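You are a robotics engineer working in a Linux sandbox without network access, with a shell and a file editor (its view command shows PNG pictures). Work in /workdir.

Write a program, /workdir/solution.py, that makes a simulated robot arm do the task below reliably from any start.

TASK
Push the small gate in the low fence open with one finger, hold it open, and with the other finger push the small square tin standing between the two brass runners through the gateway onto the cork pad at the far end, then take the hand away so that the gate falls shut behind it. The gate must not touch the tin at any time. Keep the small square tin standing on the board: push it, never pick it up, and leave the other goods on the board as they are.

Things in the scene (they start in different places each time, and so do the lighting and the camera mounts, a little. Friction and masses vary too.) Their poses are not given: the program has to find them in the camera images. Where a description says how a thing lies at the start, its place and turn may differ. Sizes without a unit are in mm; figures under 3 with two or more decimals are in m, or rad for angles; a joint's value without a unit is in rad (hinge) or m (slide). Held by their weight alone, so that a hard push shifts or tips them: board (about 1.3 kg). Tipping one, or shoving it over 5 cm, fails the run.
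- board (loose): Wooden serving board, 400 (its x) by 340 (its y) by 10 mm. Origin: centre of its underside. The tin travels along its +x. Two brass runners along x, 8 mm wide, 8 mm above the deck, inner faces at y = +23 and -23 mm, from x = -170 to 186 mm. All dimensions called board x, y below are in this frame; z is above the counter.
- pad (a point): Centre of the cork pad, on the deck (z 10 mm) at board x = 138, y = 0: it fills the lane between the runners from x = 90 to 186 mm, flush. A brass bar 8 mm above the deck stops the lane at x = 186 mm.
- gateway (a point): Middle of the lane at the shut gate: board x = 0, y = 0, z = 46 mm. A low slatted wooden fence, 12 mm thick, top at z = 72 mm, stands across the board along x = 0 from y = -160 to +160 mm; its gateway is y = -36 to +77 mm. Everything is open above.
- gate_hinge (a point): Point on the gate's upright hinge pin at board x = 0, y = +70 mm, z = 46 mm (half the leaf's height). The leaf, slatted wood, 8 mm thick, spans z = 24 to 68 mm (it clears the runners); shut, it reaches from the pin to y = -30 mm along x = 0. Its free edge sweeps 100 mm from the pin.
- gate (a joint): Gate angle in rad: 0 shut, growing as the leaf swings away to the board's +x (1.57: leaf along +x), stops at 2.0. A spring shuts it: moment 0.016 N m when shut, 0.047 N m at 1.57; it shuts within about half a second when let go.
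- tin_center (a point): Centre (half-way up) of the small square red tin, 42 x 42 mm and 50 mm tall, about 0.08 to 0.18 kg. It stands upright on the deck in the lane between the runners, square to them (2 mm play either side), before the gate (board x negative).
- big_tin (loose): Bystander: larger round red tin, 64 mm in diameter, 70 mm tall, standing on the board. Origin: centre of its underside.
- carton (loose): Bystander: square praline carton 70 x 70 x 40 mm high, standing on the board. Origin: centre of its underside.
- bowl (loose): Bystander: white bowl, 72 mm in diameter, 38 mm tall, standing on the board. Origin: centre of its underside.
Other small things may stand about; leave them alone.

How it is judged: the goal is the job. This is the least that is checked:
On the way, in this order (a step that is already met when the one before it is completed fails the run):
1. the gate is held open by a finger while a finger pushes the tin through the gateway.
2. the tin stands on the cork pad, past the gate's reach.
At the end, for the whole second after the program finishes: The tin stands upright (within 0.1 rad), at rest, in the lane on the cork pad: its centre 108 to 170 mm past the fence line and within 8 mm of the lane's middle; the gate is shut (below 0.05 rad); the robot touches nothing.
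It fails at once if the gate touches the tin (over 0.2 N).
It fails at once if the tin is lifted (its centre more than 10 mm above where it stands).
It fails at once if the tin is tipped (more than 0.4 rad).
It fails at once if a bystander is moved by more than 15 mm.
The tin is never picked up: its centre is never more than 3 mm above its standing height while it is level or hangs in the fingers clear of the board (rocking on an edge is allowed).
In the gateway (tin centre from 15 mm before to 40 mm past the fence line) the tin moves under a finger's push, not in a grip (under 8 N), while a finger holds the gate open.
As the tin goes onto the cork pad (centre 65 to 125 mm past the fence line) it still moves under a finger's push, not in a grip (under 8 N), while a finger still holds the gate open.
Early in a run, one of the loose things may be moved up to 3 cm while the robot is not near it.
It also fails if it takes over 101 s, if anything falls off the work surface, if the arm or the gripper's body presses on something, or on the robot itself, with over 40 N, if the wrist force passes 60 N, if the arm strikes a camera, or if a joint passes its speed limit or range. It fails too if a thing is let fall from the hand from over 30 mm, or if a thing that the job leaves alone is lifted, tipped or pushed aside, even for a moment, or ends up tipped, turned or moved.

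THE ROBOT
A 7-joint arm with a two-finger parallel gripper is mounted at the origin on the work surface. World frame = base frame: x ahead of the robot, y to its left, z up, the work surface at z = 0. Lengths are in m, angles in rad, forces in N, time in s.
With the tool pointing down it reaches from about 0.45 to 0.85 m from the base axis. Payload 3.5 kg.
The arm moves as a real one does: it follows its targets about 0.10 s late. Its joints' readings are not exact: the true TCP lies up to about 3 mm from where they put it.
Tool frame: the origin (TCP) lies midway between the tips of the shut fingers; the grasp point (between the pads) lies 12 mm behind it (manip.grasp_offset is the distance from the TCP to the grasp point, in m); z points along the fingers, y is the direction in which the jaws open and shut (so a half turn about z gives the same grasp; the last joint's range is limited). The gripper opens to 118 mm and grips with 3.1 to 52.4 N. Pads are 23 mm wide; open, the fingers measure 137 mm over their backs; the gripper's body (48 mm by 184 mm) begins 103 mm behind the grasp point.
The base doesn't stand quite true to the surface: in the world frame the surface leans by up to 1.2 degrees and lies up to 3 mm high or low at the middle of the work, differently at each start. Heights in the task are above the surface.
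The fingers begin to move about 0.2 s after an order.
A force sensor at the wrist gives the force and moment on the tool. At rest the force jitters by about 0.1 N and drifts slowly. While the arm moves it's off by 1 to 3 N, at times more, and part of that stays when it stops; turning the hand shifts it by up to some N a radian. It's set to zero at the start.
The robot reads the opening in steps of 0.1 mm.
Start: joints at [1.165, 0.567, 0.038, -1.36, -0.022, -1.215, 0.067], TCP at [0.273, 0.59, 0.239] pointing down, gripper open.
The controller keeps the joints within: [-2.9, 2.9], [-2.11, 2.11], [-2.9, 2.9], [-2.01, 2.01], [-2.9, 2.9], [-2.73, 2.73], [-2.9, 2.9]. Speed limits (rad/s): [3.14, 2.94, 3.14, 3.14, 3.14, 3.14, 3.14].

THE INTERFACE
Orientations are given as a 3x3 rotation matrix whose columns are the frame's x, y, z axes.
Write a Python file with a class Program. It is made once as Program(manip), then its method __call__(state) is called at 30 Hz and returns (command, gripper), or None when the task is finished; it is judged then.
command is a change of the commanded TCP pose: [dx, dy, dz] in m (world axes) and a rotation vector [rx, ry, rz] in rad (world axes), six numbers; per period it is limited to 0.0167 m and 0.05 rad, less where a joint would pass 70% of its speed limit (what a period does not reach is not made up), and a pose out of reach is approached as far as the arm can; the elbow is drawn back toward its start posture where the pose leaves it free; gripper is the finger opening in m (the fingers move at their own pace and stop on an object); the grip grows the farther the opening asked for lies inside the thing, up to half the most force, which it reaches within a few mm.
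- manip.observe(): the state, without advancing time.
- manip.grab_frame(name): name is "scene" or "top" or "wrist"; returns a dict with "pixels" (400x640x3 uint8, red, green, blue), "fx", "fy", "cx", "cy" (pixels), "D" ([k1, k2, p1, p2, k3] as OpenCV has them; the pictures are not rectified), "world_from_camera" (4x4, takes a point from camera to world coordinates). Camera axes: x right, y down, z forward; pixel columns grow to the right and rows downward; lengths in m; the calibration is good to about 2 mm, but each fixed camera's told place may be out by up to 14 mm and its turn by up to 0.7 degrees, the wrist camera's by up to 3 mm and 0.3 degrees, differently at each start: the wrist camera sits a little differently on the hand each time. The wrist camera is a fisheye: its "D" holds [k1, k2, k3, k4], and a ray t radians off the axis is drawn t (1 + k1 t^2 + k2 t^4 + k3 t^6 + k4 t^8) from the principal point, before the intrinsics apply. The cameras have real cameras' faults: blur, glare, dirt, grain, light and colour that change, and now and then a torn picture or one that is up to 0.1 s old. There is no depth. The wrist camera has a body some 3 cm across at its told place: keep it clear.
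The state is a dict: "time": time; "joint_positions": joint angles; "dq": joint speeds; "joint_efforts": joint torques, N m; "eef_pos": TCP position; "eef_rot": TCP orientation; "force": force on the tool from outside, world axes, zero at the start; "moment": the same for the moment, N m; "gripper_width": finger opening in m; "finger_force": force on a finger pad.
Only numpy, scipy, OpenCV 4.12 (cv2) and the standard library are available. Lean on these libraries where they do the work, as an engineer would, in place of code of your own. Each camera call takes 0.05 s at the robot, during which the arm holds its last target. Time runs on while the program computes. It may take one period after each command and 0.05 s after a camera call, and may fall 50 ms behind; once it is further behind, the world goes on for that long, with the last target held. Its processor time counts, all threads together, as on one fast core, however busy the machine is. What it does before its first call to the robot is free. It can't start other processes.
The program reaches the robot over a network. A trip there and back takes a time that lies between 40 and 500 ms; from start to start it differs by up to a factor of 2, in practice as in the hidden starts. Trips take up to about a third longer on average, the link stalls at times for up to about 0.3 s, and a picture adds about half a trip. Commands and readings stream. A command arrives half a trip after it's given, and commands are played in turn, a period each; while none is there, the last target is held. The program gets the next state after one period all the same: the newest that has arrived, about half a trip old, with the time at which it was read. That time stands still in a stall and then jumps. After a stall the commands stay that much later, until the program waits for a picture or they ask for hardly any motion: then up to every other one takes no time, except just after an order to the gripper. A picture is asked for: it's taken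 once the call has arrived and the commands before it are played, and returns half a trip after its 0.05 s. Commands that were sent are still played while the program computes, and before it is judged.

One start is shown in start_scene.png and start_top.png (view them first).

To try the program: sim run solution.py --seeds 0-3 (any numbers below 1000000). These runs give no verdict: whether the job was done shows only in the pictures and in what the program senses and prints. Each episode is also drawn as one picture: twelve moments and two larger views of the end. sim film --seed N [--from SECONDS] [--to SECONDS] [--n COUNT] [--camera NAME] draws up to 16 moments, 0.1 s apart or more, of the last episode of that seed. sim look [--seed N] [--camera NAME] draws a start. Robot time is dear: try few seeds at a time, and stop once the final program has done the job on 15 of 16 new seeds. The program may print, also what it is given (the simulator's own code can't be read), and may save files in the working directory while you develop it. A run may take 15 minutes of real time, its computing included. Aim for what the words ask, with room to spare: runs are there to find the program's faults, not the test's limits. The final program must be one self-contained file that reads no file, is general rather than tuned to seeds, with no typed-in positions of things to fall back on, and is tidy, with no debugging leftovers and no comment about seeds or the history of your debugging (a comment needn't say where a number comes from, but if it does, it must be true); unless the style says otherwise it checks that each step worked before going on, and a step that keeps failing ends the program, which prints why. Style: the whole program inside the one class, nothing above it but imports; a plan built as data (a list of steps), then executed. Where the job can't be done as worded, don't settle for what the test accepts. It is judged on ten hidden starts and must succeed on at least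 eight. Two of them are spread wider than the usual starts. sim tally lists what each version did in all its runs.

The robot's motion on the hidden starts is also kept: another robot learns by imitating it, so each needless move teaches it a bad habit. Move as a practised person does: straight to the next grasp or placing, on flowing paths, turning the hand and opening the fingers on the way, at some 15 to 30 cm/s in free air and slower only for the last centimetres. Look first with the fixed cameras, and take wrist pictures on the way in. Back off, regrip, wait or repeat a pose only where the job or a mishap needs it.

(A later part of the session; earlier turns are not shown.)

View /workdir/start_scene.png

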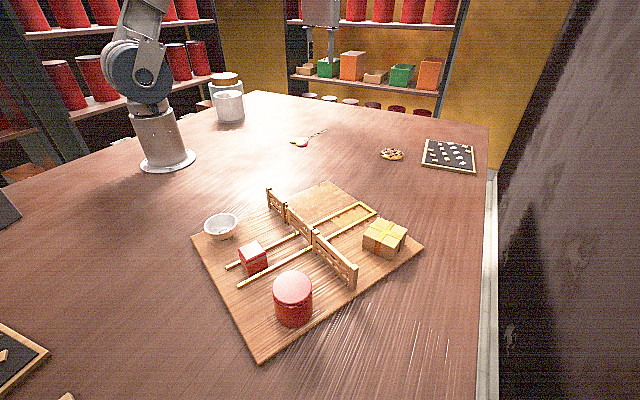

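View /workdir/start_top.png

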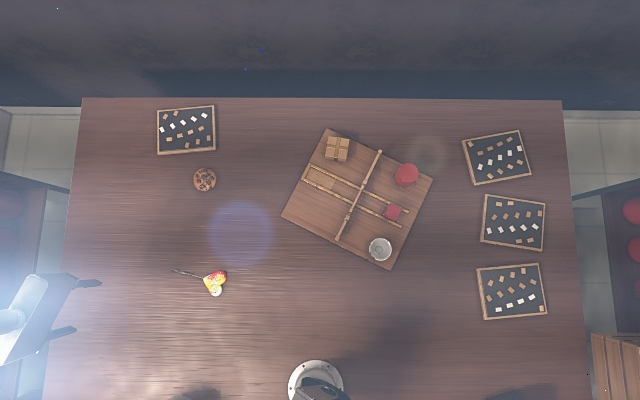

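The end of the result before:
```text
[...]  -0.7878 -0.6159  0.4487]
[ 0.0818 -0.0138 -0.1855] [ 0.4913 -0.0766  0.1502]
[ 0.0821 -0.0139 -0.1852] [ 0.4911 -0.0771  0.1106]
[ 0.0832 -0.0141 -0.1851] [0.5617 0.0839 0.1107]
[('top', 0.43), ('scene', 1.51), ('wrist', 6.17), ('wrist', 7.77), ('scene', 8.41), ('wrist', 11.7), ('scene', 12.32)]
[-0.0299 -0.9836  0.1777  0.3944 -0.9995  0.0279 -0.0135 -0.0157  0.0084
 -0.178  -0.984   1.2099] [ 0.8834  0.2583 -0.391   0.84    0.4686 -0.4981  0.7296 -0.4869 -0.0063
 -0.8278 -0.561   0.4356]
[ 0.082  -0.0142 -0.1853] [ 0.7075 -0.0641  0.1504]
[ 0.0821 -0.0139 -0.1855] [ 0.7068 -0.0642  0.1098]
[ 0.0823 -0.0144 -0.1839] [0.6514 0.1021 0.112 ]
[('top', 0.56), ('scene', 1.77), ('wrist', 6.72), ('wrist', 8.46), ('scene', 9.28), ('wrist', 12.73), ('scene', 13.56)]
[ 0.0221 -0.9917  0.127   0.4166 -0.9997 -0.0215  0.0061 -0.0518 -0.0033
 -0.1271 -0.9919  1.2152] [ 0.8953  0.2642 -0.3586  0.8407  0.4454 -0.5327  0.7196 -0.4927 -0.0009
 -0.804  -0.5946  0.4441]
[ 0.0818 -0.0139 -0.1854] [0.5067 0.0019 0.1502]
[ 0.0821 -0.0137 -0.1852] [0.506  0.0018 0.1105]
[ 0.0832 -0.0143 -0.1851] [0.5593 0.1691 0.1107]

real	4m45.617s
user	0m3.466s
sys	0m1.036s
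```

```bash
cd /workdir; cat > solution.py <<'E'
import cv2
import numpy as np
from scipy import fft, ndimage
from scipy.interpolate import PchipInterpolator
from scipy.optimize import least_squares
from scipy.spatial.transform import Rotation


class Program:
    """Holds the gate open with one finger and pushes the tin to the pad with the other.

    The hand comes down with one finger behind the tin and the other ahead of it on the
    hinge's side. Both advance; the leading finger swings the gate open and lingers on the
    leaf while the hand turns and narrows, so that the pushing finger carries on past it.

    Poses are 4x4 matrices. "Board" coordinates are those of the task, in metres.
    A hand "posture" is a row (x, y, z, jaw heading, opening) in board coordinates.
    """

    # The board and the things on it.
    BOARD_HALF = (0.200, 0.170)
    DECK_Z, RUNNER_Z, TIN_TOP_Z, LEAF_TOP_Z = 0.010, 0.018, 0.060, 0.068
    RUNNER_X = (-0.170, 0.186)
    RUNNER_Y = (0.023, 0.031)
    FENCE_HALF = 0.160
    HINGE_Y, LEAF_LENGTH, LEAF_HALF = 0.070, 0.100, 0.004
    TIN_HALF = 0.021
    PAD_X = 0.138

    # The hand and its path.
    PERIOD = 1 / 30
    FINGER_HALF = (0.0115, 0.005)  # across the pad, and along the jaw direction
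    HOVER_Z, PUSH_Z, CLEAR_Z = 0.125, 0.026, 0.120
    LEAN = np.radians(3)  # fingertips lead, so that the tin is pushed low and stays upright
    RUN_UP = 0.011  # gap between the pushing finger and the tin on the way down
    AIR_SPEED, DROP_SPEED, PUSH_SPEED, TOUCH_SPEED = 0.28, 0.15, 0.085, 0.05
    TURN_SPEED = 0.9
    JAW_LEAD = 4  # periods by which the fingers answer later than the arm
    FORCE_LIMIT = 12.0
    LAST_JOINT_LIMIT = 2.9

    # The ground plan on which the board is searched for, and what counts as seen.
    CELL, CELLS = 0.004, 288
    ORIGIN = np.array([0.05, -0.576])
    YAWS = np.radians(np.arange(0, 180, 2.0))
    MIN_EDGE_SHARE = 0.5
    MIN_TIN_CONTRAST = 0.1

    def __init__(self, manip):
        cv2.setNumThreads(1)
        self.manip = manip
        self.templates = np.array([self._template(yaw) for yaw in self.YAWS])
        self.board = None  # world from board
        self.tin_x = None
        self.hand_flip = 0.0  # 0 or pi: which of the two fingers takes the gate
        self.bump = None  # why the last motion was cut short, if it was
        self.state = None
        self.plan = [
            dict(name="find the board", move=None, check=self._check_survey, tries=4),
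            dict(name="go above the tin", move=self._approach, check=self._check_hover, tries=4),
            dict(name="open the gate and push the tin to the pad", move=self._push,
                 check=self._check_delivered, tries=3),
            dict(name="lift the hand and let the gate shut", move=self._withdraw,
                 check=self._check_shut, tries=3),
        ]
        self.commands = self._execute()

    def __call__(self, state):
        self.state = state
        return next(self.commands, None)

    def _execute(self):
        """Runs the plan. A check returns what is wrong, or None if the step worked."""
        for step in self.plan:
            for _ in range(step["tries"]):
                if step["move"]:
                    yield from step["move"]()
                problem = step["check"]()
                if problem is None:
                    break
                print(f"{step['name']}: {problem}")
            else:
                print(f"Stopped, could not {step['name']}: {problem}")
                return
        print(f"Done: the tin stands {self.tin_x * 1000:.0f} mm past the fence, the gate is shut.")

    # ------------------------------------------------------------------ vision

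    @staticmethod
    def _apply(pose, points):
        return np.asarray(points) @ pose[:3, :3].T + pose[:3, 3]

    @staticmethod
    def _pose(position, rotvec):
        pose = np.eye(4)
        pose[:3, :3] = Rotation.from_rotvec(rotvec).as_matrix()
        pose[:3, 3] = position
        return pose

    def _look(self, camera):
        frame = self.manip.grab_frame(camera)
        return dict(
            lens=cv2.fisheye if camera == "wrist" else cv2,
            K=np.array([[frame["fx"], 0, frame["cx"]], [0, frame["fy"], frame["cy"]], [0, 0, 1]]),
            D=np.asarray(frame["D"], float),
            from_world=np.linalg.inv(frame["world_from_camera"]),
            # Logarithms make contrasts the same in light and in shade.
            image=np.log(cv2.GaussianBlur(frame["pixels"].astype(np.float32), (0, 0), 0.7) + 20),
        )

    def _project(self, view, board, points):
        """Pixels of points given in board coordinates."""
        seen = self._apply(view["from_world"] @ board, points)
        pixels, _ = view["lens"].projectPoints(
            seen.reshape(-1, 1, 3), np.zeros(3), np.zeros(3), view["K"], view["D"])
        return pixels.reshape(*seen.shape[:-1], 2)

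    def _sample(self, view, pixels):
        flat = pixels.reshape(len(pixels), -1, 2).astype(np.float32)
        colours = cv2.remap(view["image"], flat, None, cv2.INTER_LINEAR,
                            borderMode=cv2.BORDER_REPLICATE)
        return colours.reshape(*pixels.shape[:-1], 3)

    def _rectify(self, view, board, corner, cell, size):
        """The picture as it falls on a level plane of the board, from a corner (x, y, z)."""
        grid = np.array([[cell, 0, corner[0]], [0, cell, corner[1]], [0, 0, corner[2]], [0, 0, 1]])
        rays = (view["from_world"] @ board @ grid)[:3]
        maps = view["lens"].initUndistortRectifyMap(
            view["K"], view["D"], np.linalg.inv(rays), np.eye(3), size, cv2.CV_32FC1)
        return cv2.remap(view["image"], *maps, cv2.INTER_LINEAR, borderMode=cv2.BORDER_REPLICATE)

    def _board_edges(self):
        """The board's straight edges, each as two ends."""
        (hx, hy), (x0, x1) = self.BOARD_HALF, self.RUNNER_X
        edges = []
        for side in (-1, 1):
            edges.append([(-hx, side * hy, self.DECK_Z), (hx, side * hy, self.DECK_Z)])
            edges.append([(side * hx, -hy, self.DECK_Z), (side * hx, hy, self.DECK_Z)])
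            edges += [[(x0, side * y, self.RUNNER_Z), (x1, side * y, self.RUNNER_Z)]
                      for y in self.RUNNER_Y]
            edges.append([(side * self.LEAF_HALF, y, self.LEAF_TOP_Z)
                          for y in (-self.FENCE_HALF, self.FENCE_HALF)])
        return np.array(edges)

    def _template(self, yaw):
        """Spectra of the board's edge directions at one yaw: deck level, and fence level."""
        layers = np.zeros((2, self.CELLS, self.CELLS), complex)
        for ends in self._board_edges():
            a, b = (ends[:, 0] + 1j * ends[:, 1]) * np.exp(1j * yaw) / self.CELL
            cells = np.round(np.linspace(a, b, int(abs(b - a))))
            where = int(ends[0, 2] > self.RUNNER_Z), cells.imag.astype(int), cells.real.astype(int)
            np.add.at(layers, where, (1j * (b - a) / abs(b - a)) ** 2)
        spectra = fft.fft2(layers)
        ridges = (ndimage.fourier_gaussian(spectra, (0, 1, 1))
                  - ndimage.fourier_gaussian(spectra, (0, 3, 3)))
        return ridges.conj().astype(np.complex64)

    def _match(self, view):
        """How well the board fits the picture at each yaw (modulo pi), y and x of the plan."""
        spectra = []
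        for z in ((self.DECK_Z + self.RUNNER_Z) / 2, self.LEAF_TOP_Z):
            plan = self._rectify(view, np.eye(4), (*self.ORIGIN, z), self.CELL, (self.CELLS,) * 2)
            slope = cv2.Sobel(plan, -1, 1, 0) + 1j * cv2.Sobel(plan, -1, 0, 1)
            energy = (np.abs(slope) ** 2).sum(2)
            floor = cv2.GaussianBlur(energy, (0, 0), 5) + 0.02
            spectra.append(fft.fft2((slope ** 2).sum(2) / (energy + floor)))
        return np.array([fft.ifft2(t[0] * spectra[0] + t[1] * spectra[1]).real
                         for t in self.templates])

    def _peak(self, scores, near=None, radius=0.0):
        """The level board pose with the best score, optionally only close to another pose."""
        if near is not None:
            x, y = self.ORIGIN[:, None] + self.CELL * np.arange(self.CELLS) - near[:2, 3:]
            turn = self.YAWS - np.arctan2(near[1, 0], near[0, 0])
            scores = scores * (np.hypot(x, y[:, None]) < radius)
            scores[np.abs(np.sin(turn)) > 3 * radius] = 0
        k, row, col = np.unravel_index(scores.argmax(), scores.shape)
        xy = self.ORIGIN + self.CELL * np.array([col, row])
        return self._pose([*xy, 0], [0, 0, self.YAWS[k]])

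    def _fit_board(self, view, board):
        """Refines all six freedoms on the edges. Returns the pose and the share that fits."""
        runs, normals = [], []
        for a, b in self._board_edges():
            count = int(np.linalg.norm(b - a) / 0.03)
            runs.append(np.linspace(a, b, count * 8).reshape(count, 8, 3))
            normals += [np.cross(b - a, [0, 0, 1]) / np.linalg.norm(b - a)] * count
        runs, normals = np.concatenate(runs), np.array(normals)
        middles = runs.mean(1)
        level = board

        def moved(p):
            return level @ self._pose(p[:3], p[3:])

        p = np.zeros(6)
        for reach in (0.008, 0.004, 0.003):
            offsets = np.arange(-reach, reach + 1e-6, 0.0005)
            shifts = offsets[:, None] * normals[:, None]
            centre = self._project(view, moved(p), runs)
            across = self._project(view, moved(p), middles[:, None] + shifts)
            across -= self._project(view, moved(p), middles)[:, None]
            profile = self._sample(view, centre[:, None] + across[:, :, None]).mean(2)
            slope = np.gradient(profile, axis=1)
            hue = slope - slope.mean(2, keepdims=True)
            strength = np.linalg.norm(slope + 2 * hue, axis=2)
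            best = (strength * (1 - 0.4 * (offsets / reach) ** 2)).argmax(1)
            peak = strength[np.arange(len(best)), best]
            found = self._project(view, moved(p), middles + offsets[best, None] * normals)
            along = centre[:, -1] - centre[:, 0]
            normal = along[:, ::-1] * [1, -1] / np.linalg.norm(along, axis=1, keepdims=True)
            in_view = ((found > 3) & (found < np.array(view["image"].shape[1::-1]) - 4)).all(1)
            good = in_view & (best > 0) & (best < len(offsets) - 1) & (peak > 0.01)

            def misses(p):
                return ((self._project(view, moved(p), middles) - found) * normal).sum(1)[good]

            p = least_squares(lambda p: np.r_[misses(p), p[2] / 0.01, p[3:5] / 0.02], p,
                              loss="cauchy", f_scale=reach / 0.005, x_scale=0.01, max_nfev=12).x
        return moved(p), np.sum(np.abs(misses(p)) < 1.2) / max(in_view.sum(), len(runs) / 2)

    def _find_tin(self, view, board, lo, hi):
        """The tin's place along the lane, and how much redder it is inside its outline."""
        def contrast(x):
            h = self.TIN_HALF
            box = [(x + dx, dy, z) for dx in (-h, h) for dy in (-h, h)
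                   for z in (self.RUNNER_Z, self.TIN_TOP_Z)]
            hull = cv2.convexHull(self._project(view, board, box).astype(np.float32))[:, 0]
            sides = np.roll(hull, -1, 0) - hull
            lengths = np.linalg.norm(sides, axis=1)
            inward = sides[:, ::-1] * [-1, 1] / lengths[:, None]
            rim = hull[:, None] + sides[:, None] * np.linspace(0.05, 0.95, 12)[:, None]
            depth = np.array([1, 2.5, -1, -2.5])[:, None, None, None]
            colours = self._sample(view, rim + depth * inward[:, None])
            red = (colours[..., 0] - colours[..., 1]).mean(2)
            return np.average(red[:2].mean(0) - red[2:].mean(0), weights=lengths)

        rough = max(np.arange(lo, hi, 0.004), key=contrast)
        best = max(rough + np.arange(-0.003, 0.0031, 0.001), key=contrast)
        return best, contrast(best)

    def _gate_angle(self, view):
        """The angle at which the picture best shows the leaf's top, a bar between two edges."""
        def contrast(angle):
            along = np.array([np.sin(angle), -np.cos(angle), 0])
            across = np.cross(along, [0, 0, 1])
            line = (np.array([0, self.HINGE_Y, self.LEAF_TOP_Z])
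                    + np.linspace(0.25, 0.95, 30)[:, None] * self.LEAF_LENGTH * along)
            offsets = np.array([-1.4, -0.6, 0.6, 1.4])[:, None, None] * self.LEAF_HALF
            rows = self._sample(view, self._project(view, self.board, line + offsets * across))
            steps = np.median(rows[[1, 2]] - rows[[0, 3]], axis=1)
            return np.linalg.norm(steps, axis=1).prod()

        return max(np.arange(0, 1.7, 0.015), key=contrast)
E
cat > ev.py <<'E'
import pickle,glob,time,numpy as np,cv2,sys
from solution import *
np.set_printoptions(precision=4,suppress=True,linewidth=200)
class M:
    def grab_frame(s,n): return s.f
m=M(); t=time.time(); P=Program(m); print('init',time.time()-t)
def look(n,f): m.f=f; return P._look(n)
def desc(B): return np.r_[B[:3,3]*1000,np.degrees(Rotation.from_matrix(B[:3,:3]).as_euler('ZYX'))].round(2)
def draw(f,v,B,s=None,k=2):
    im=cv2.resize(f['pixels'][...,::-1],None,fx=k,fy=k,interpolation=cv2.INTER_CUBIC)
    E=list(P._board_edges())
    if s is not None:
        c=[(s+a*.021,b*.021,.06) for a,b in((-1,-1),(-1,1),(1,1),(1,-1))]; E+=[(c[i],c[i-1]) for i in range(4)]
    for a,b in E:
        for u in P._project(v,B,np.linspace(a,b,int(np.linalg.norm(np.subtract(a,b))/.008)+2)):
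            cv2.circle(im,tuple((((u+.5)*k-.5)*16).astype(int)),14,(255,255,0),-1,cv2.LINE_AA,4)
    return im
def ratio(S):
    k,j,i=np.unravel_index(S.argmax(),S.shape); S2=S.copy(); S2[:,max(j-14,0):j+15,max(i-14,0):i+15]=0; return round(float(S.max())),round(float(S2.max()))
E
cat > ev1.py <<'E'
from ev import *
ims=[]
for p in sorted(glob.glob('data/q*')):
    log,tr,a=pickle.load(open(p,'rb'))
    for i,(n,f,st) in enumerate(log):
        if n=='scene' and i>1: continue
        t=time.time(); v=look(n,f); S=P._match(v); B=P._peak(S); t1=time.time()
        B2,q=P._fit_board(v,B) if n=='wrist' else (B,0); t2=time.time()
        s=P._find_tin(v,B2,-.17,-.03); t3=time.time(); s2=P._find_tin(v,B2,.03,.17)
        P.board=B2
        print(n,ratio(S),desc(B)[[0,1,3]],desc(B2),round(q,2),np.array(s),np.array(s2),round(P._gate_angle(v),2),np.diff([t,t1,t2,t3]).round(2))
        if i in(3,5): ims.append(draw(f,v,B2,s[0],3)[:1000,300:1500])
cv2.imwrite('m.png',np.vstack([np.hstack(ims[i:i+2]) for i in (0,2)]))
E
python ev1.py
```

View /workdir/m.png

```text
Traceback (most recent call last):
  File "/workdir/ev1.py", line 1, in <module>
    from ev import *
  File "/workdir/ev.py", line 6, in <module>
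    m=M(); t=time.time(); P=Program(m); print('init',time.time()-t)
                            ~~~~~~~^^^
  File "/workdir/solution.py", line 59, in __init__
    dict(name="find the board", move=None, check=self._check_survey, tries=4),
                                                 ^^^^^^^^^^^^^^^^^^
AttributeError: 'Program' object has no attribute '_check_survey'
```

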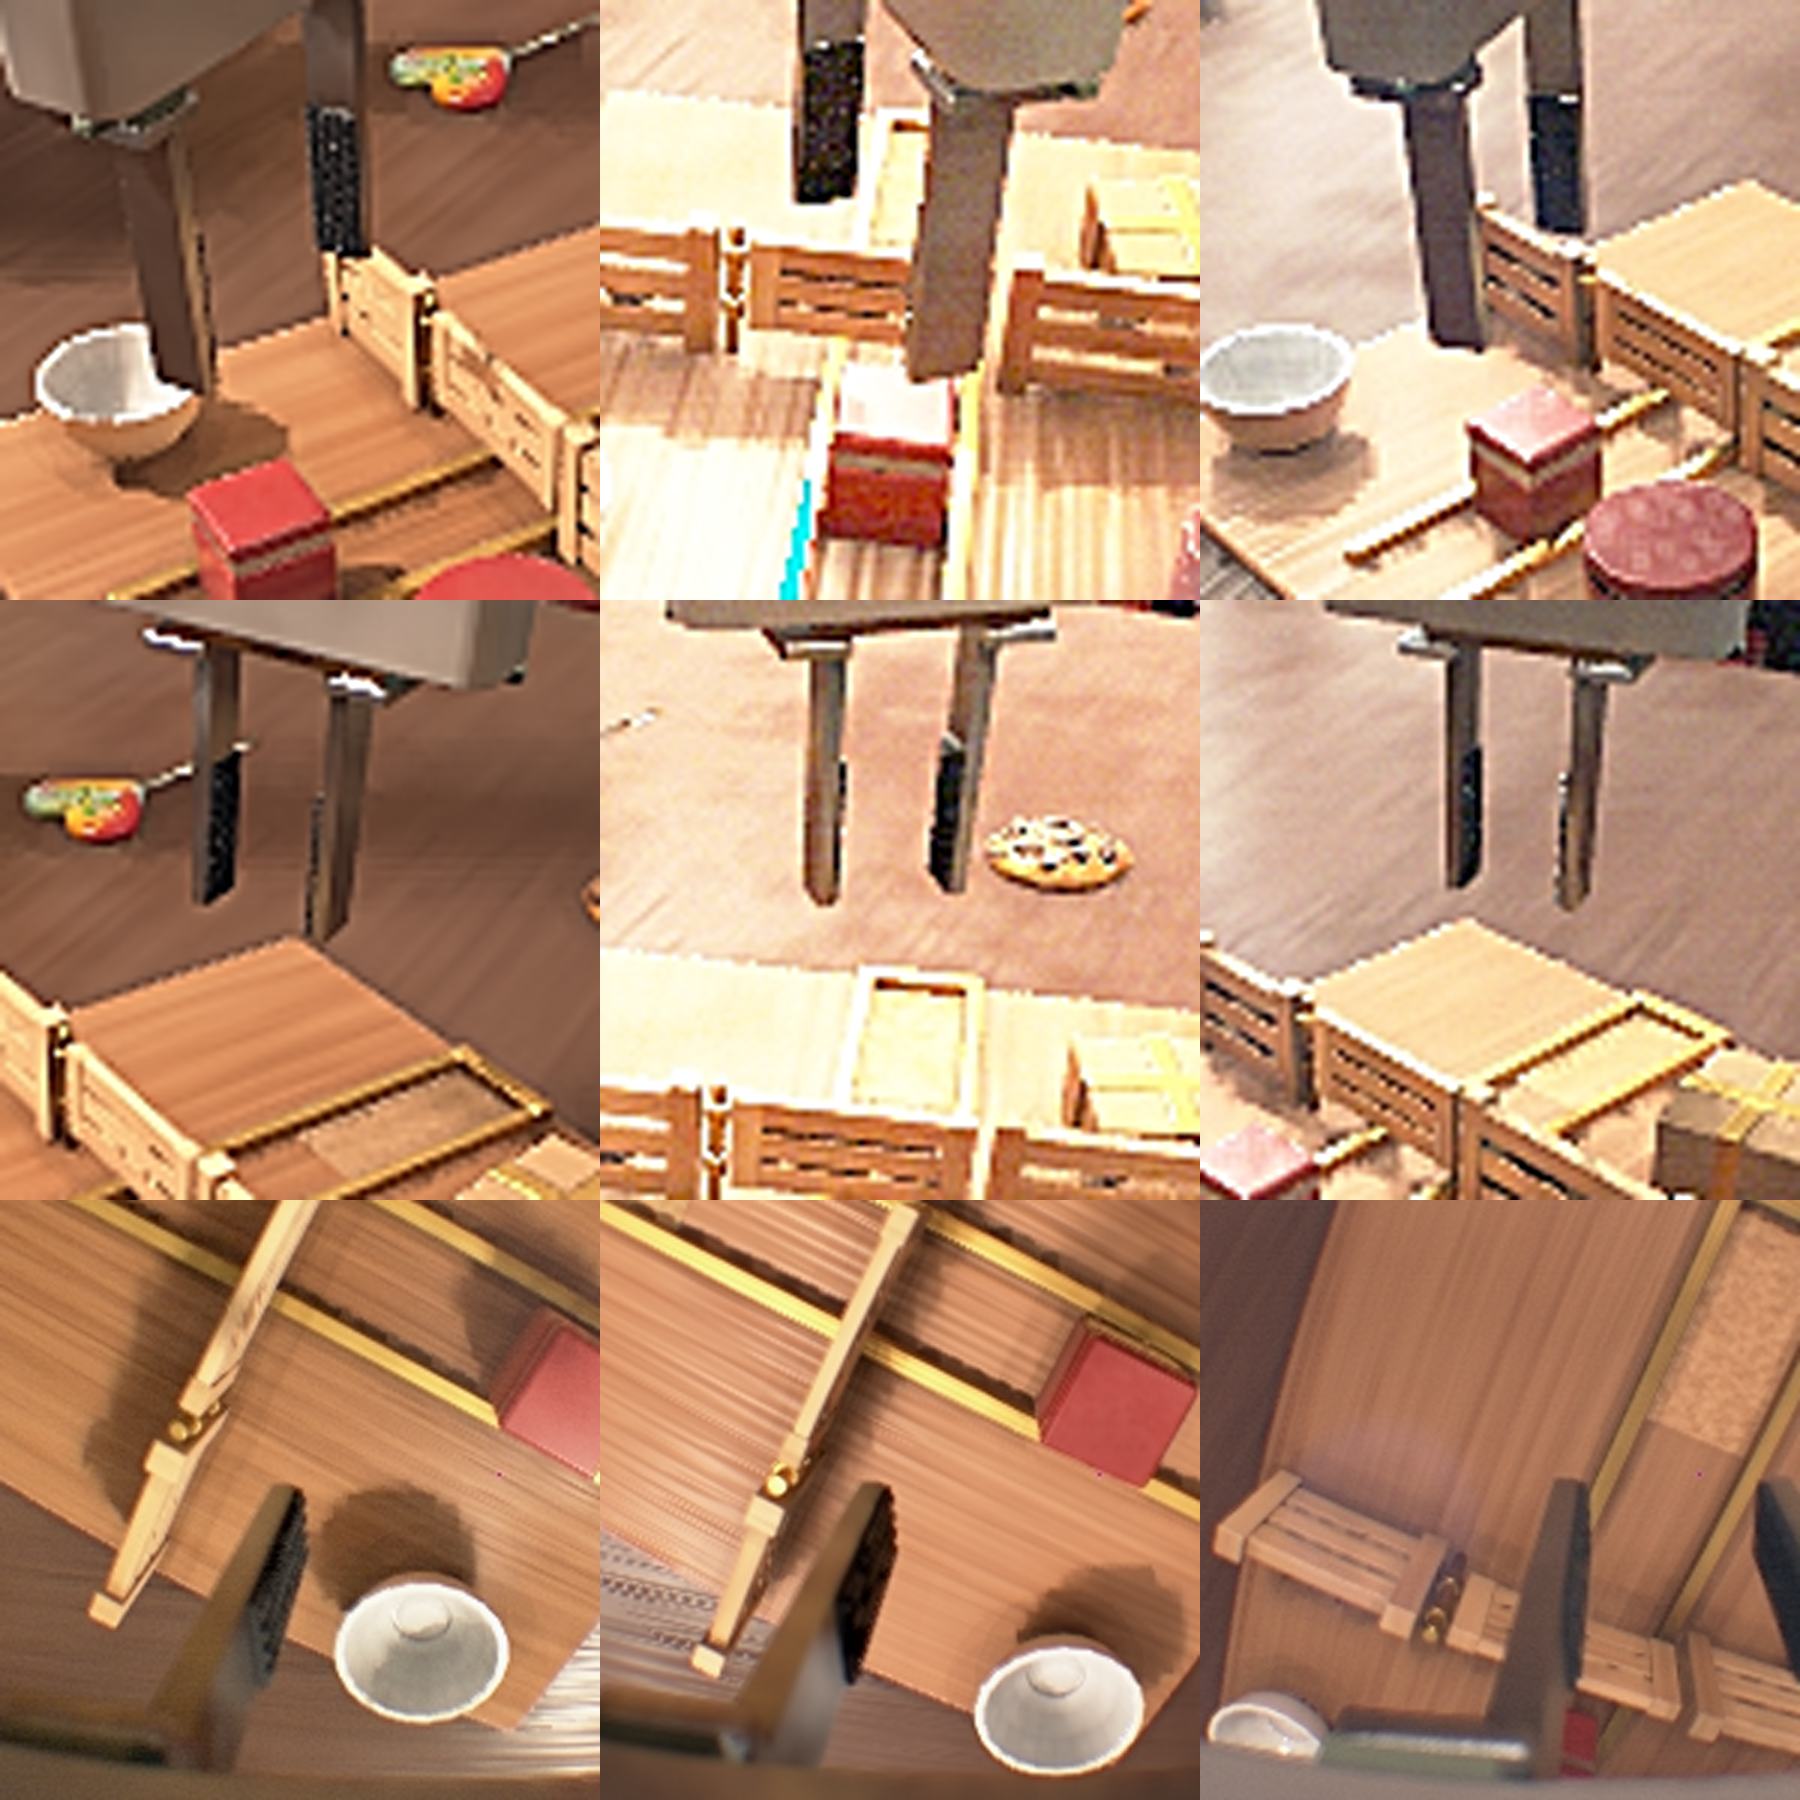

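```bash
cd /workdir; sed -i 's/^class M:/for a in "_check_survey _approach _check_hover _push _check_delivered _withdraw _check_shut".split():\n    if not hasattr(Program,a): setattr(Program,a,None)\nclass M:/' ev.py; rm m.png; python ev1.py
```

View /workdir/m.png

```text
init 0.9635951519012451
top (138, 86) [546. -12.  64.] [546. -12.   0.  64.   0.   0.] 0 [-0.117   0.0717] [0.058  0.0366] 0.03 [0.28 0.   0.01]
scene (97, 77) [558. -28.  62.] [558. -28.   0.  62.   0.   0.] 0 [-0.116   0.3218] [0.062  0.0492] 0.08 [0.2  0.   0.01]
wrist (116, 76) [566. -20.  62.] [562.33 -16.41  -2.92  62.13  -0.25  -1.41] 0.91 [-0.115   0.1719] [0.031  0.0715] 0.0 [0.18 0.04 0.01]
wrist (104, 70) [566. -20.  62.] [562.03 -16.24  -3.22  62.1   -0.3   -1.34] 0.92 [-0.115   0.1671] [0.032 0.06 ] 0.02 [0.18 0.04 0.01]
wrist (76, 56) [566. -16.  62.] [563.57 -16.56  -4.54  62.16  -0.38  -1.03] 0.71 [-0.059   0.0912] [0.037  0.0136] 0.0 [0.14 0.02 0.  ]
top (142, 96) [702.  20. 106.] [702.  20.   0. 106.   0.   0.] 0 [-0.083   0.2193] [0.027  0.0318] 0.0 [0.15 0.   0.01]
scene (126, 80) [682.  16. 106.] [682.  16.   0. 106.   0.   0.] 0 [-0.116   0.6354] [0.031  0.0697] 0.0 [0.12 0.   0.01]
wrist (139, 83) [698.  12. 104.] [696.59  14.33  -1.27 105.08   0.03   0.11] 0.95 [-0.079   0.1958] [0.133  0.0288] 0.0 [0.12 0.02 0.  ]
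wrist (132, 90) [694.  12. 104.] [696.1   14.34  -1.4  105.06  -0.01   0.14] 0.94 [-0.078   0.1736] [0.147  0.0427] 0.0 [0.13 0.02 0.  ]
wrist (81, 67) [694.  16. 106.] [694.79  15.83  -1.3  105.1    0.26   0.46] 0.68 [-0.076   0.0316] [0.046  0.0293] 0.0 [0.14 0.02 0.01]
top (153, 88) [550.  68.  70.] [550.  68.   0.  70.   0.   0.] 0 [-0.091   0.2643] [0.035  0.0804] 0.0 [0.15 0.   0.01]
scene (112, 67) [554.  80.  70.] [554.  80.   0.  70.   0.   0.] 0 [-0.092   0.2042] [0.027  0.0299] 0.09 [0.13 0.   0.01]
wrist (139, 86) [554.  68.  70.] [552.37  69.95   0.92  69.2   -0.62   0.59] 0.95 [-0.092   0.2298] [0.03   0.0223] 0.0 [0.13 0.02 0.01]
wrist (132, 81) [554.  68.  70.] [552.13  69.93   1.24  69.22  -0.55   0.66] 0.95 [-0.091   0.1997] [0.146  0.0224] 0.0 [0.11 0.02 0.  ]
wrist (92, 81) [550.  68.  70.] [550.53  66.93   0.59  69.26  -0.28   0.87] 0.68 [-0.088   0.0824] [0.046  0.0342] 0.0 [0.14 0.02 0.  ]
```

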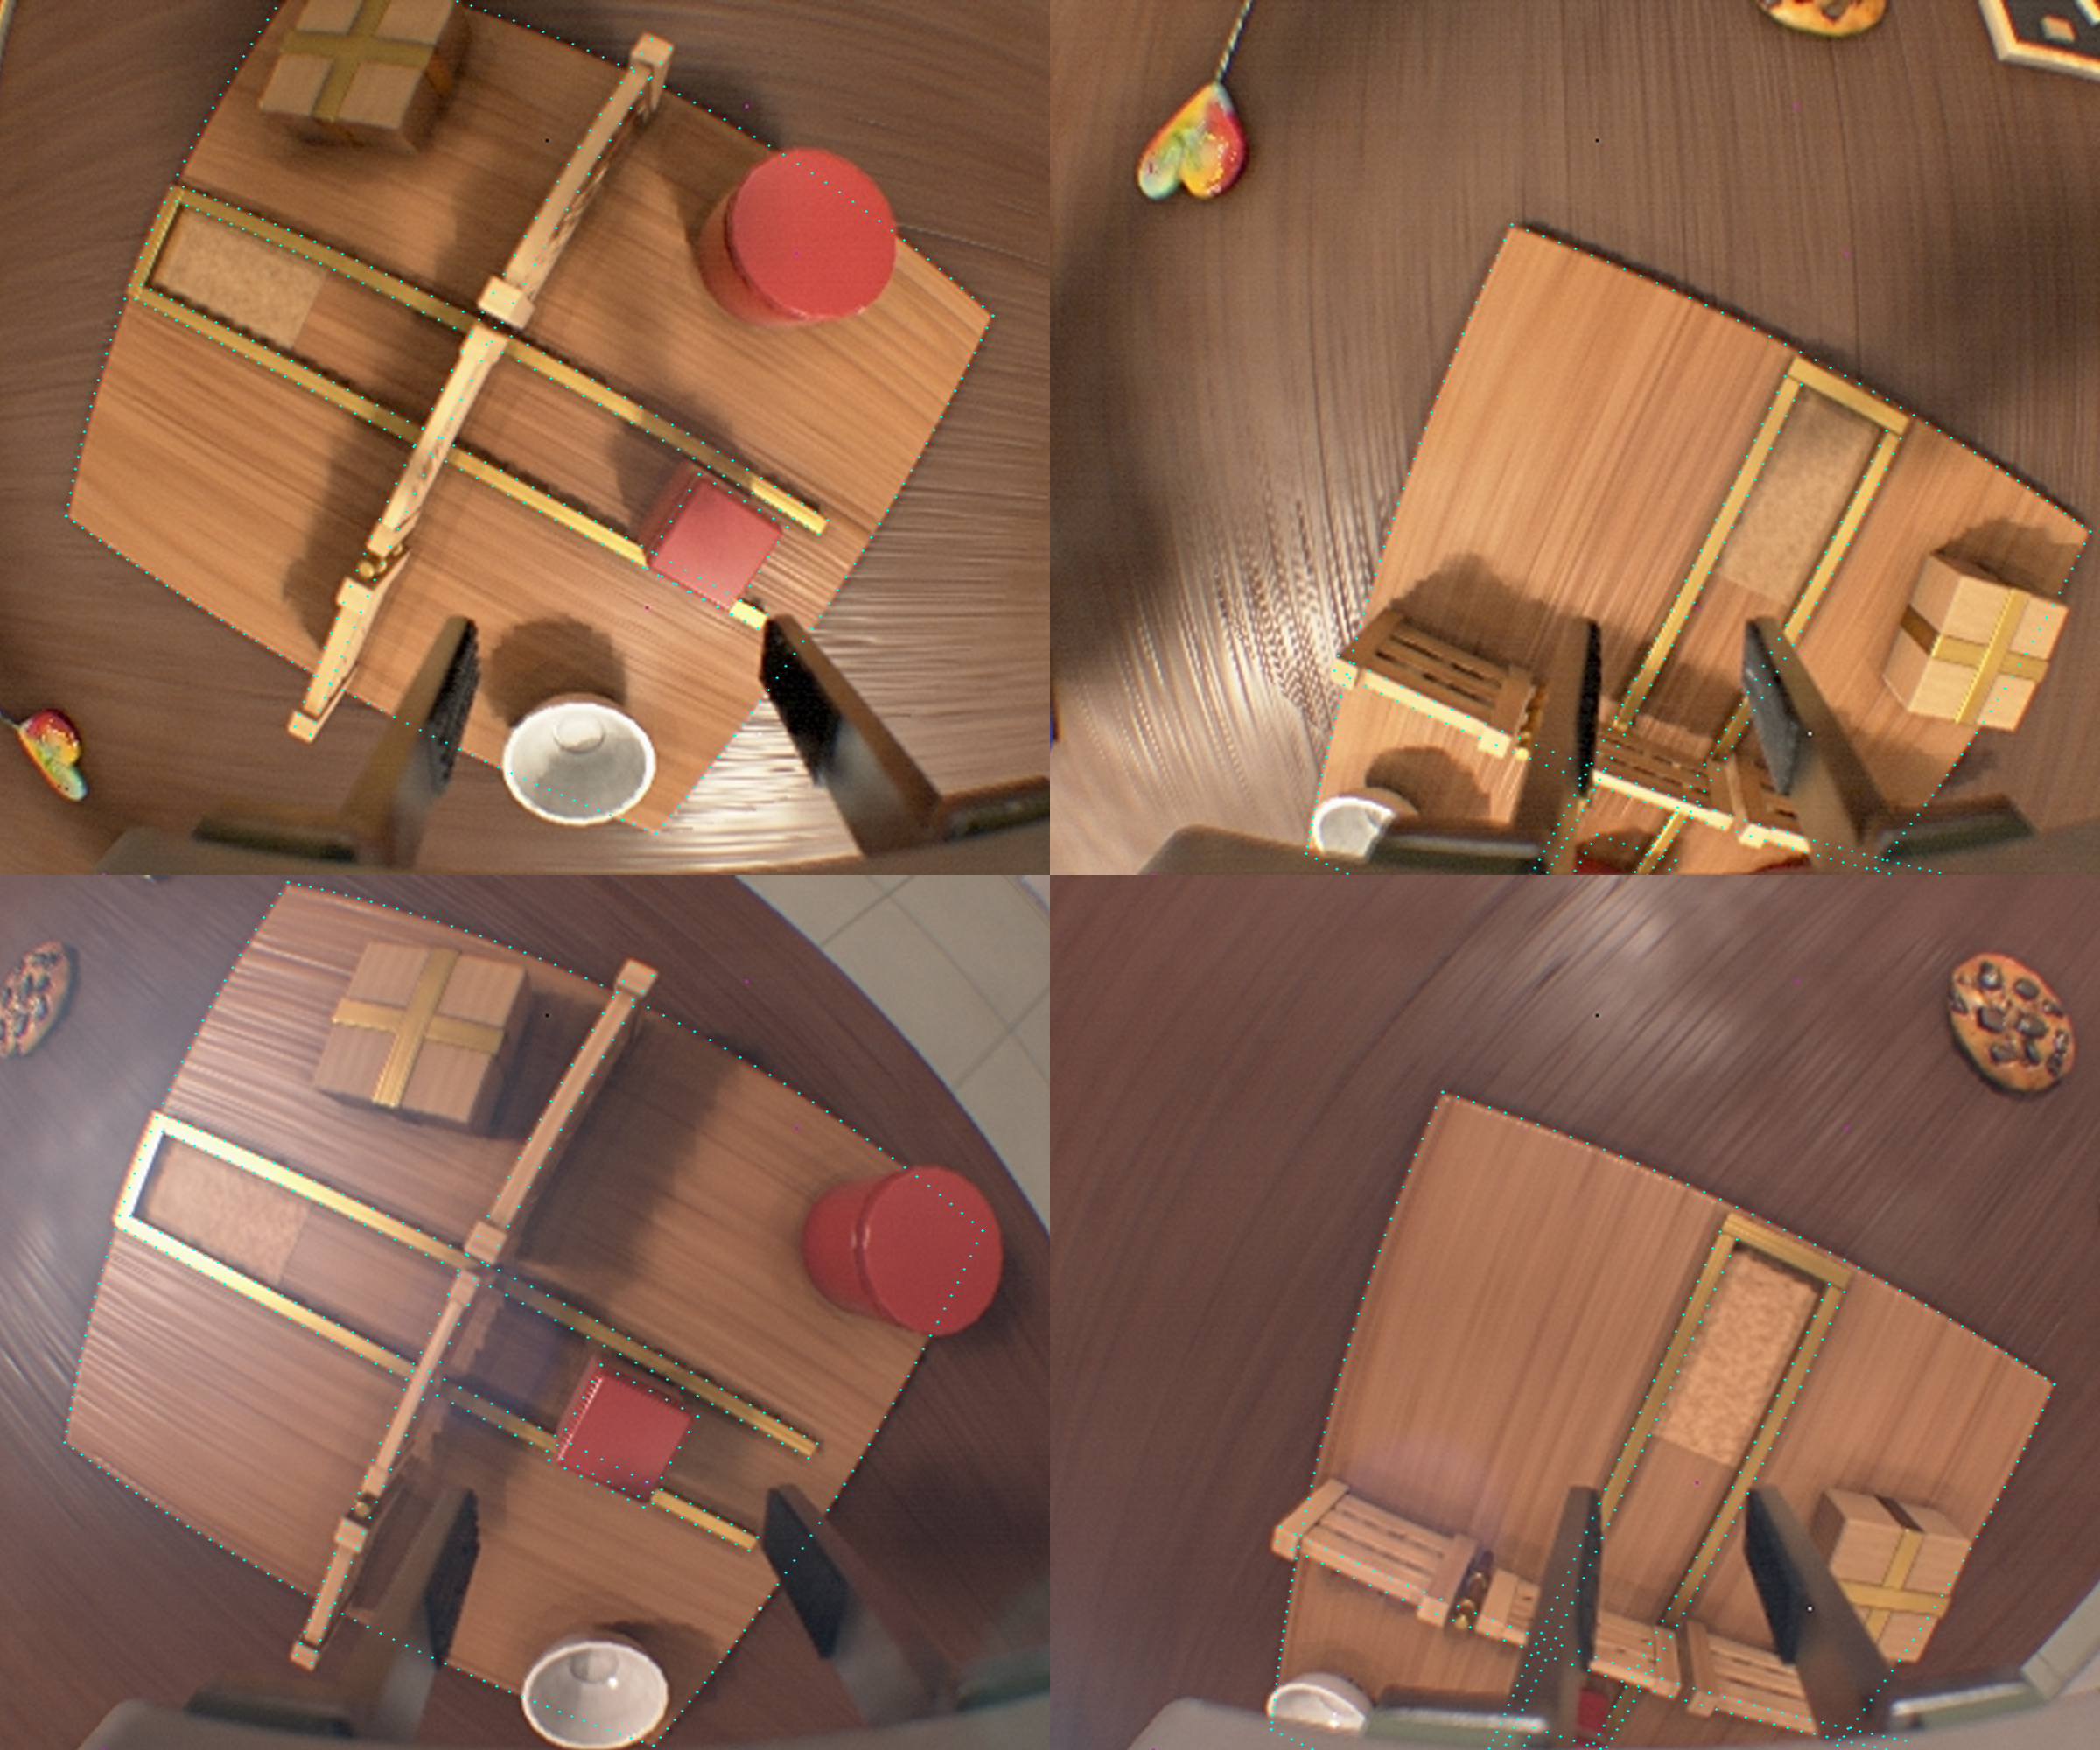

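```bash
cd /workdir; sed -i 's/red = (colours\[..., 0\] - colours\[..., 1\]).mean(2)/red = (colours @ [1, -2, 1]).mean(2)/' solution.py; python ev1.py; cat > ev2.py <<'E'
from ev import *
log=pickle.load(open(sorted(glob.glob('data/p*'))[0],'rb'))
F={n:dict(f) for n,f,_ in log}; ims=[]
for s in range(40):
    out=[]
    for n in('top','scene'):
        f=F[n]; f['pixels']=cv2.imread(f'looks/{n}_{s}.png')[...,::-1]
        v=look(n,f); S=P._match(v); B=P._peak(S); a=P._find_tin(v,B,-.17,-.03); b=P._find_tin(v,B,.03,.17)
        out+=[ratio(S),desc(B)[[0,1,3]],np.array(a).round(3),round(b[1],2)]
        if n=='top':
            r=P._rectify(v,B,(-.22,-.19,.03),.0015,(293,253)); ims.append((np.exp(r)-20).clip(0,255).astype(np.uint8)[...,::-1])
    print(s,*out)
cv2.imwrite('m.png',np.vstack([np.hstack(ims[i:i+8]) for i in range(0,40,8)]))
E
python ev2.py
```

View /workdir/m.png

```text
init 1.117842435836792
top (138, 86) [546. -12.  64.] [546. -12.   0.  64.   0.   0.] 0 [-0.115   0.1025] [0.028  0.0708] 0.03 [0.27 0.   0.01]
scene (97, 77) [558. -28.  62.] [558. -28.   0.  62.   0.   0.] 0 [-0.116   0.5255] [0.063  0.0595] 0.08 [0.26 0.   0.01]
wrist (116, 76) [566. -20.  62.] [562.33 -16.41  -2.92  62.13  -0.25  -1.41] 0.91 [-0.115   0.2503] [0.134 0.048] 0.0 [0.21 0.04 0.01]
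wrist (104, 70) [566. -20.  62.] [562.03 -16.24  -3.22  62.1   -0.3   -1.34] 0.92 [-0.115   0.2336] [0.13   0.0355] 0.02 [0.2  0.04 0.01]
wrist (76, 56) [566. -16.  62.] [563.57 -16.56  -4.54  62.16  -0.38  -1.03] 0.71 [-0.046   0.0895] [0.162 0.061] 0.0 [0.13 0.02 0.01]
top (142, 96) [702.  20. 106.] [702.  20.   0. 106.   0.   0.] 0 [-0.082   0.3596] [0.114  0.0136] 0.0 [0.14 0.   0.01]
scene (126, 80) [682.  16. 106.] [682.  16.   0. 106.   0.   0.] 0 [-0.115   0.4906] [0.031  0.0191] 0.0 [0.12 0.   0.  ]
wrist (139, 83) [698.  12. 104.] [696.59  14.33  -1.27 105.08   0.03   0.11] 0.95 [-0.079   0.2755] [0.139  0.0367] 0.0 [0.13 0.02 0.  ]
wrist (132, 90) [694.  12. 104.] [696.1   14.34  -1.4  105.06  -0.01   0.14] 0.94 [-0.079   0.2643] [0.136  0.0405] 0.0 [0.15 0.02 0.  ]
wrist (81, 67) [694.  16. 106.] [694.79  15.83  -1.3  105.1    0.26   0.46] 0.68 [-0.075  0.047] [0.162  0.0581] 0.0 [0.14 0.02 0.  ]
top (153, 88) [550.  68.  70.] [550.  68.   0.  70.   0.   0.] 0 [-0.091   0.4506] [0.061  0.1234] 0.0 [0.16 0.   0.01]
scene (112, 67) [554.  80.  70.] [554.  80.   0.  70.   0.   0.] 0 [-0.092   0.2747] [0.092 0.003] 0.09 [0.14 0.   0.01]
wrist (139, 86) [554.  68.  70.] [552.37  69.95   0.92  69.2   -0.62   0.59] 0.95 [-0.092   0.3519] [0.031  0.0272] 0.0 [0.15 0.02 0.01]
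wrist (132, 81) [554.  68.  70.] [552.13  69.93   1.24  69.22  -0.55   0.66] 0.95 [-0.091   0.3141] [0.134  0.0136] 0.0 [0.13 0.03 0.01]
wrist (92, 81) [550.  68.  70.] [550.53  66.93   0.59  69.26  -0.28   0.87] 0.68 [-0.09    0.0883] [0.07  0.081] 0.0 [0.17 0.03 0.  ]
init 0.9011726379394531
0 (184, 104) [614.  24.  62.] [-0.073  0.35 ] 0.05 (76, 51) [622.   0.  60.] [-0.071  0.125] -0.01
1 (128, 77) [554. 176. 116.] [-0.105  0.301] 0.05 (99, 65) [578. 148. 116.] [-0.104  0.156] 0.0
2 (141, 79) [650. -20.  64.] [-0.086  0.448] 0.03 (83, 61) [654. -36.  66.] [-0.085  0.49 ] 0.01
3 (160, 103) [506. -88.  92.] [-0.12   0.465] 0.07 (76, 63) [490. -72.  94.] [-0.119  0.431] 0.03
4 (126, 83) [622. -92.  64.] [-0.085  0.398] 0.02 (103, 72) [ 654. -124.   64.] [-0.087  0.405] 0.05
5 (177, 97) [678. -56.  78.] [-0.124  0.373] 0.02 (108, 68) [674. -92.  78.] [-0.121  0.274] 0.06
6 (134, 85) [482.  -4.  82.] [-0.06   0.428] 0.07 (98, 78) [506. -44.  84.] [-0.059  0.44 ] 0.04
7 (175, 96) [594. -76.  72.] [-0.105  0.416] 0.08 (89, 68) [606. -64.  76.] [-0.107  0.543] 0.01
8 (162, 94) [522.  28. 104.] [-0.07   0.469] 0.07 (92, 62) [562. -12. 102.] [-0.07   0.504] 0.03
9 (122, 87) [678.  32. 106.] [-0.079  0.385] 0.03 (105, 69) [690. -24. 106.] [-0.117  0.507] 0.03
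10 (141, 85) [570.  96.  68.] [-0.093  0.445] 0.11 (62, 59) [1130.  212.    0.] [-0.139  0.022] 0.02
11 (115, 76) [554. -12.  62.] [-0.113  0.063] 0.05 (74, 66) [1002.  184.   86.] [-0.04  -0.007] 0.04
12 (163, 97) [526.   4.  70.] [-0.104  0.444] 0.13 (84, 65) [542. -28.  70.] [-0.104  0.535] 0.01
13 (171, 96) [606. 100.  76.] [-0.121  0.384] 0.08 (107, 72) [626.  72.  72.] [-0.118  0.298] 0.01
14 (171, 95) [614. -20. 108.] [-0.086  0.257] 0.04 (82, 59) [582. -56. 108.] [-0.085  0.294] 0.05
15 (160, 86) [586. 140.  62.] [-0.087  0.423] 0.07 (101, 67) [574. 120.  64.] [-0.089  0.509] 0.01
16 (158, 99) [570. -40.  82.] [-0.082  0.429] 0.06 (119, 73) [586. -56.  82.] [-0.087  0.307] 0.04
17 (173, 97) [606. -64.  80.] [-0.113  0.499] 0.03 (117, 73) [622. -68.  80.] [-0.107  0.164] 0.05
18 (115, 76) [ 646. -100.   64.] [-0.062  0.158] 0.01 (106, 70) [ 646. -108.   64.] [-0.062  0.409] 0.02
19 (169, 103) [614.  60.  64.] [-0.104  0.375] 0.07 (92, 71) [646.   8.  62.] [-0.108  0.429] 0.02
20 (162, 102) [574. -72.  90.] [-0.099  0.45 ] 0.04 (95, 81) [ 562. -120.   92.] [-0.102  0.252] 0.05
21 (160, 98) [554. -84.  66.] [-0.085  0.405] 0.07 (105, 64) [ 574. -120.   70.] [-0.09   0.206] 0.04
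22 (164, 88) [538.  40.  98.] [-0.096  0.371] 0.05 (77, 66) [554.  24.  98.] [-0.094  0.536] 0.01
23 (142, 86) [606. 104.  66.] [-0.081  0.402] 0.07 (106, 67) [638.  76.  62.] [-0.084  0.613] 0.0
24 (162, 111) [602. -56.  88.] [-0.089  0.5  ] 0.04 (116, 74) [606. -72.  88.] [-0.084  0.277] 0.03
25 (141, 85) [606. -36.  82.] [-0.126  0.236] 0.04 (99, 68) [610. -64.  78.] [-0.123  0.428] 0.01
26 (135, 90) [630.  68. 100.] [-0.072  0.442] 0.02 (103, 79) [634.  60. 102.] [-0.071  0.526] -0.0
27 (141, 82) [ 618. -124.   78.] [-0.066  0.354] 0.03 (120, 79) [ 626. -136.   76.] [-0.07   0.445] 0.06
28 (140, 86) [506.  64.  62.] [-0.12   0.395] 0.08 (125, 66) [558.  28.  62.] [-0.125  0.643] -0.01
29 (157, 98) [534. -68.  76.] [-0.118  0.489] 0.06 (102, 57) [558. -68.  74.] [-0.115  0.273] 0.02
30 (171, 94) [474. -44.  96.] [-0.075  0.454] 0.08 (74, 65) [514. -84.  94.] [-0.076  0.388] 0.01
31 (130, 89) [606.  -8.  86.] [-0.081  0.394] 0.05 (92, 65) [646. -36.  88.] [-0.081  0.502] 0.03
32 (147, 97) [674. -64.  80.] [-0.08   0.386] 0.03 (102, 78) [646. -80.  80.] [-0.079  0.366] 0.04
33 (150, 88) [686. -52.  74.] [-0.088  0.47 ] 0.05 (109, 74) [674. -76.  76.] [-0.09   0.298] 0.06
34 (156, 88) [578.  80.  96.] [-0.093  0.408] 0.04 (76, 64) [566.  32. 102.] [-0.081  0.627] 0.05
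35 (144, 86) [526. -44. 116.] [-0.122  0.402] 0.07 (116, 70) [546. -80. 114.] [-0.119  0.261] 0.05
36 (167, 97) [494.  -8.  82.] [-0.083  0.443] 0.08 (90, 66) [534. -76.  82.] [-0.08   0.584] -0.0
37 (143, 86) [542. 124. 102.] [-0.105  0.429] 0.08 (86, 59) [590.  96.  98.] [-0.104  0.259] 0.04
38 (150, 87) [ 610. -112.   96.] [-0.068  0.376] 0.04 (91, 62) [ 622. -108.   98.] [-0.061  0.45 ] 0.01
39 (160, 93) [510.   0.  78.] [-0.087  0.262] 0.05 (68, 68) [1126.  -28.   88.] [-0.08   0.009] 0.01
```

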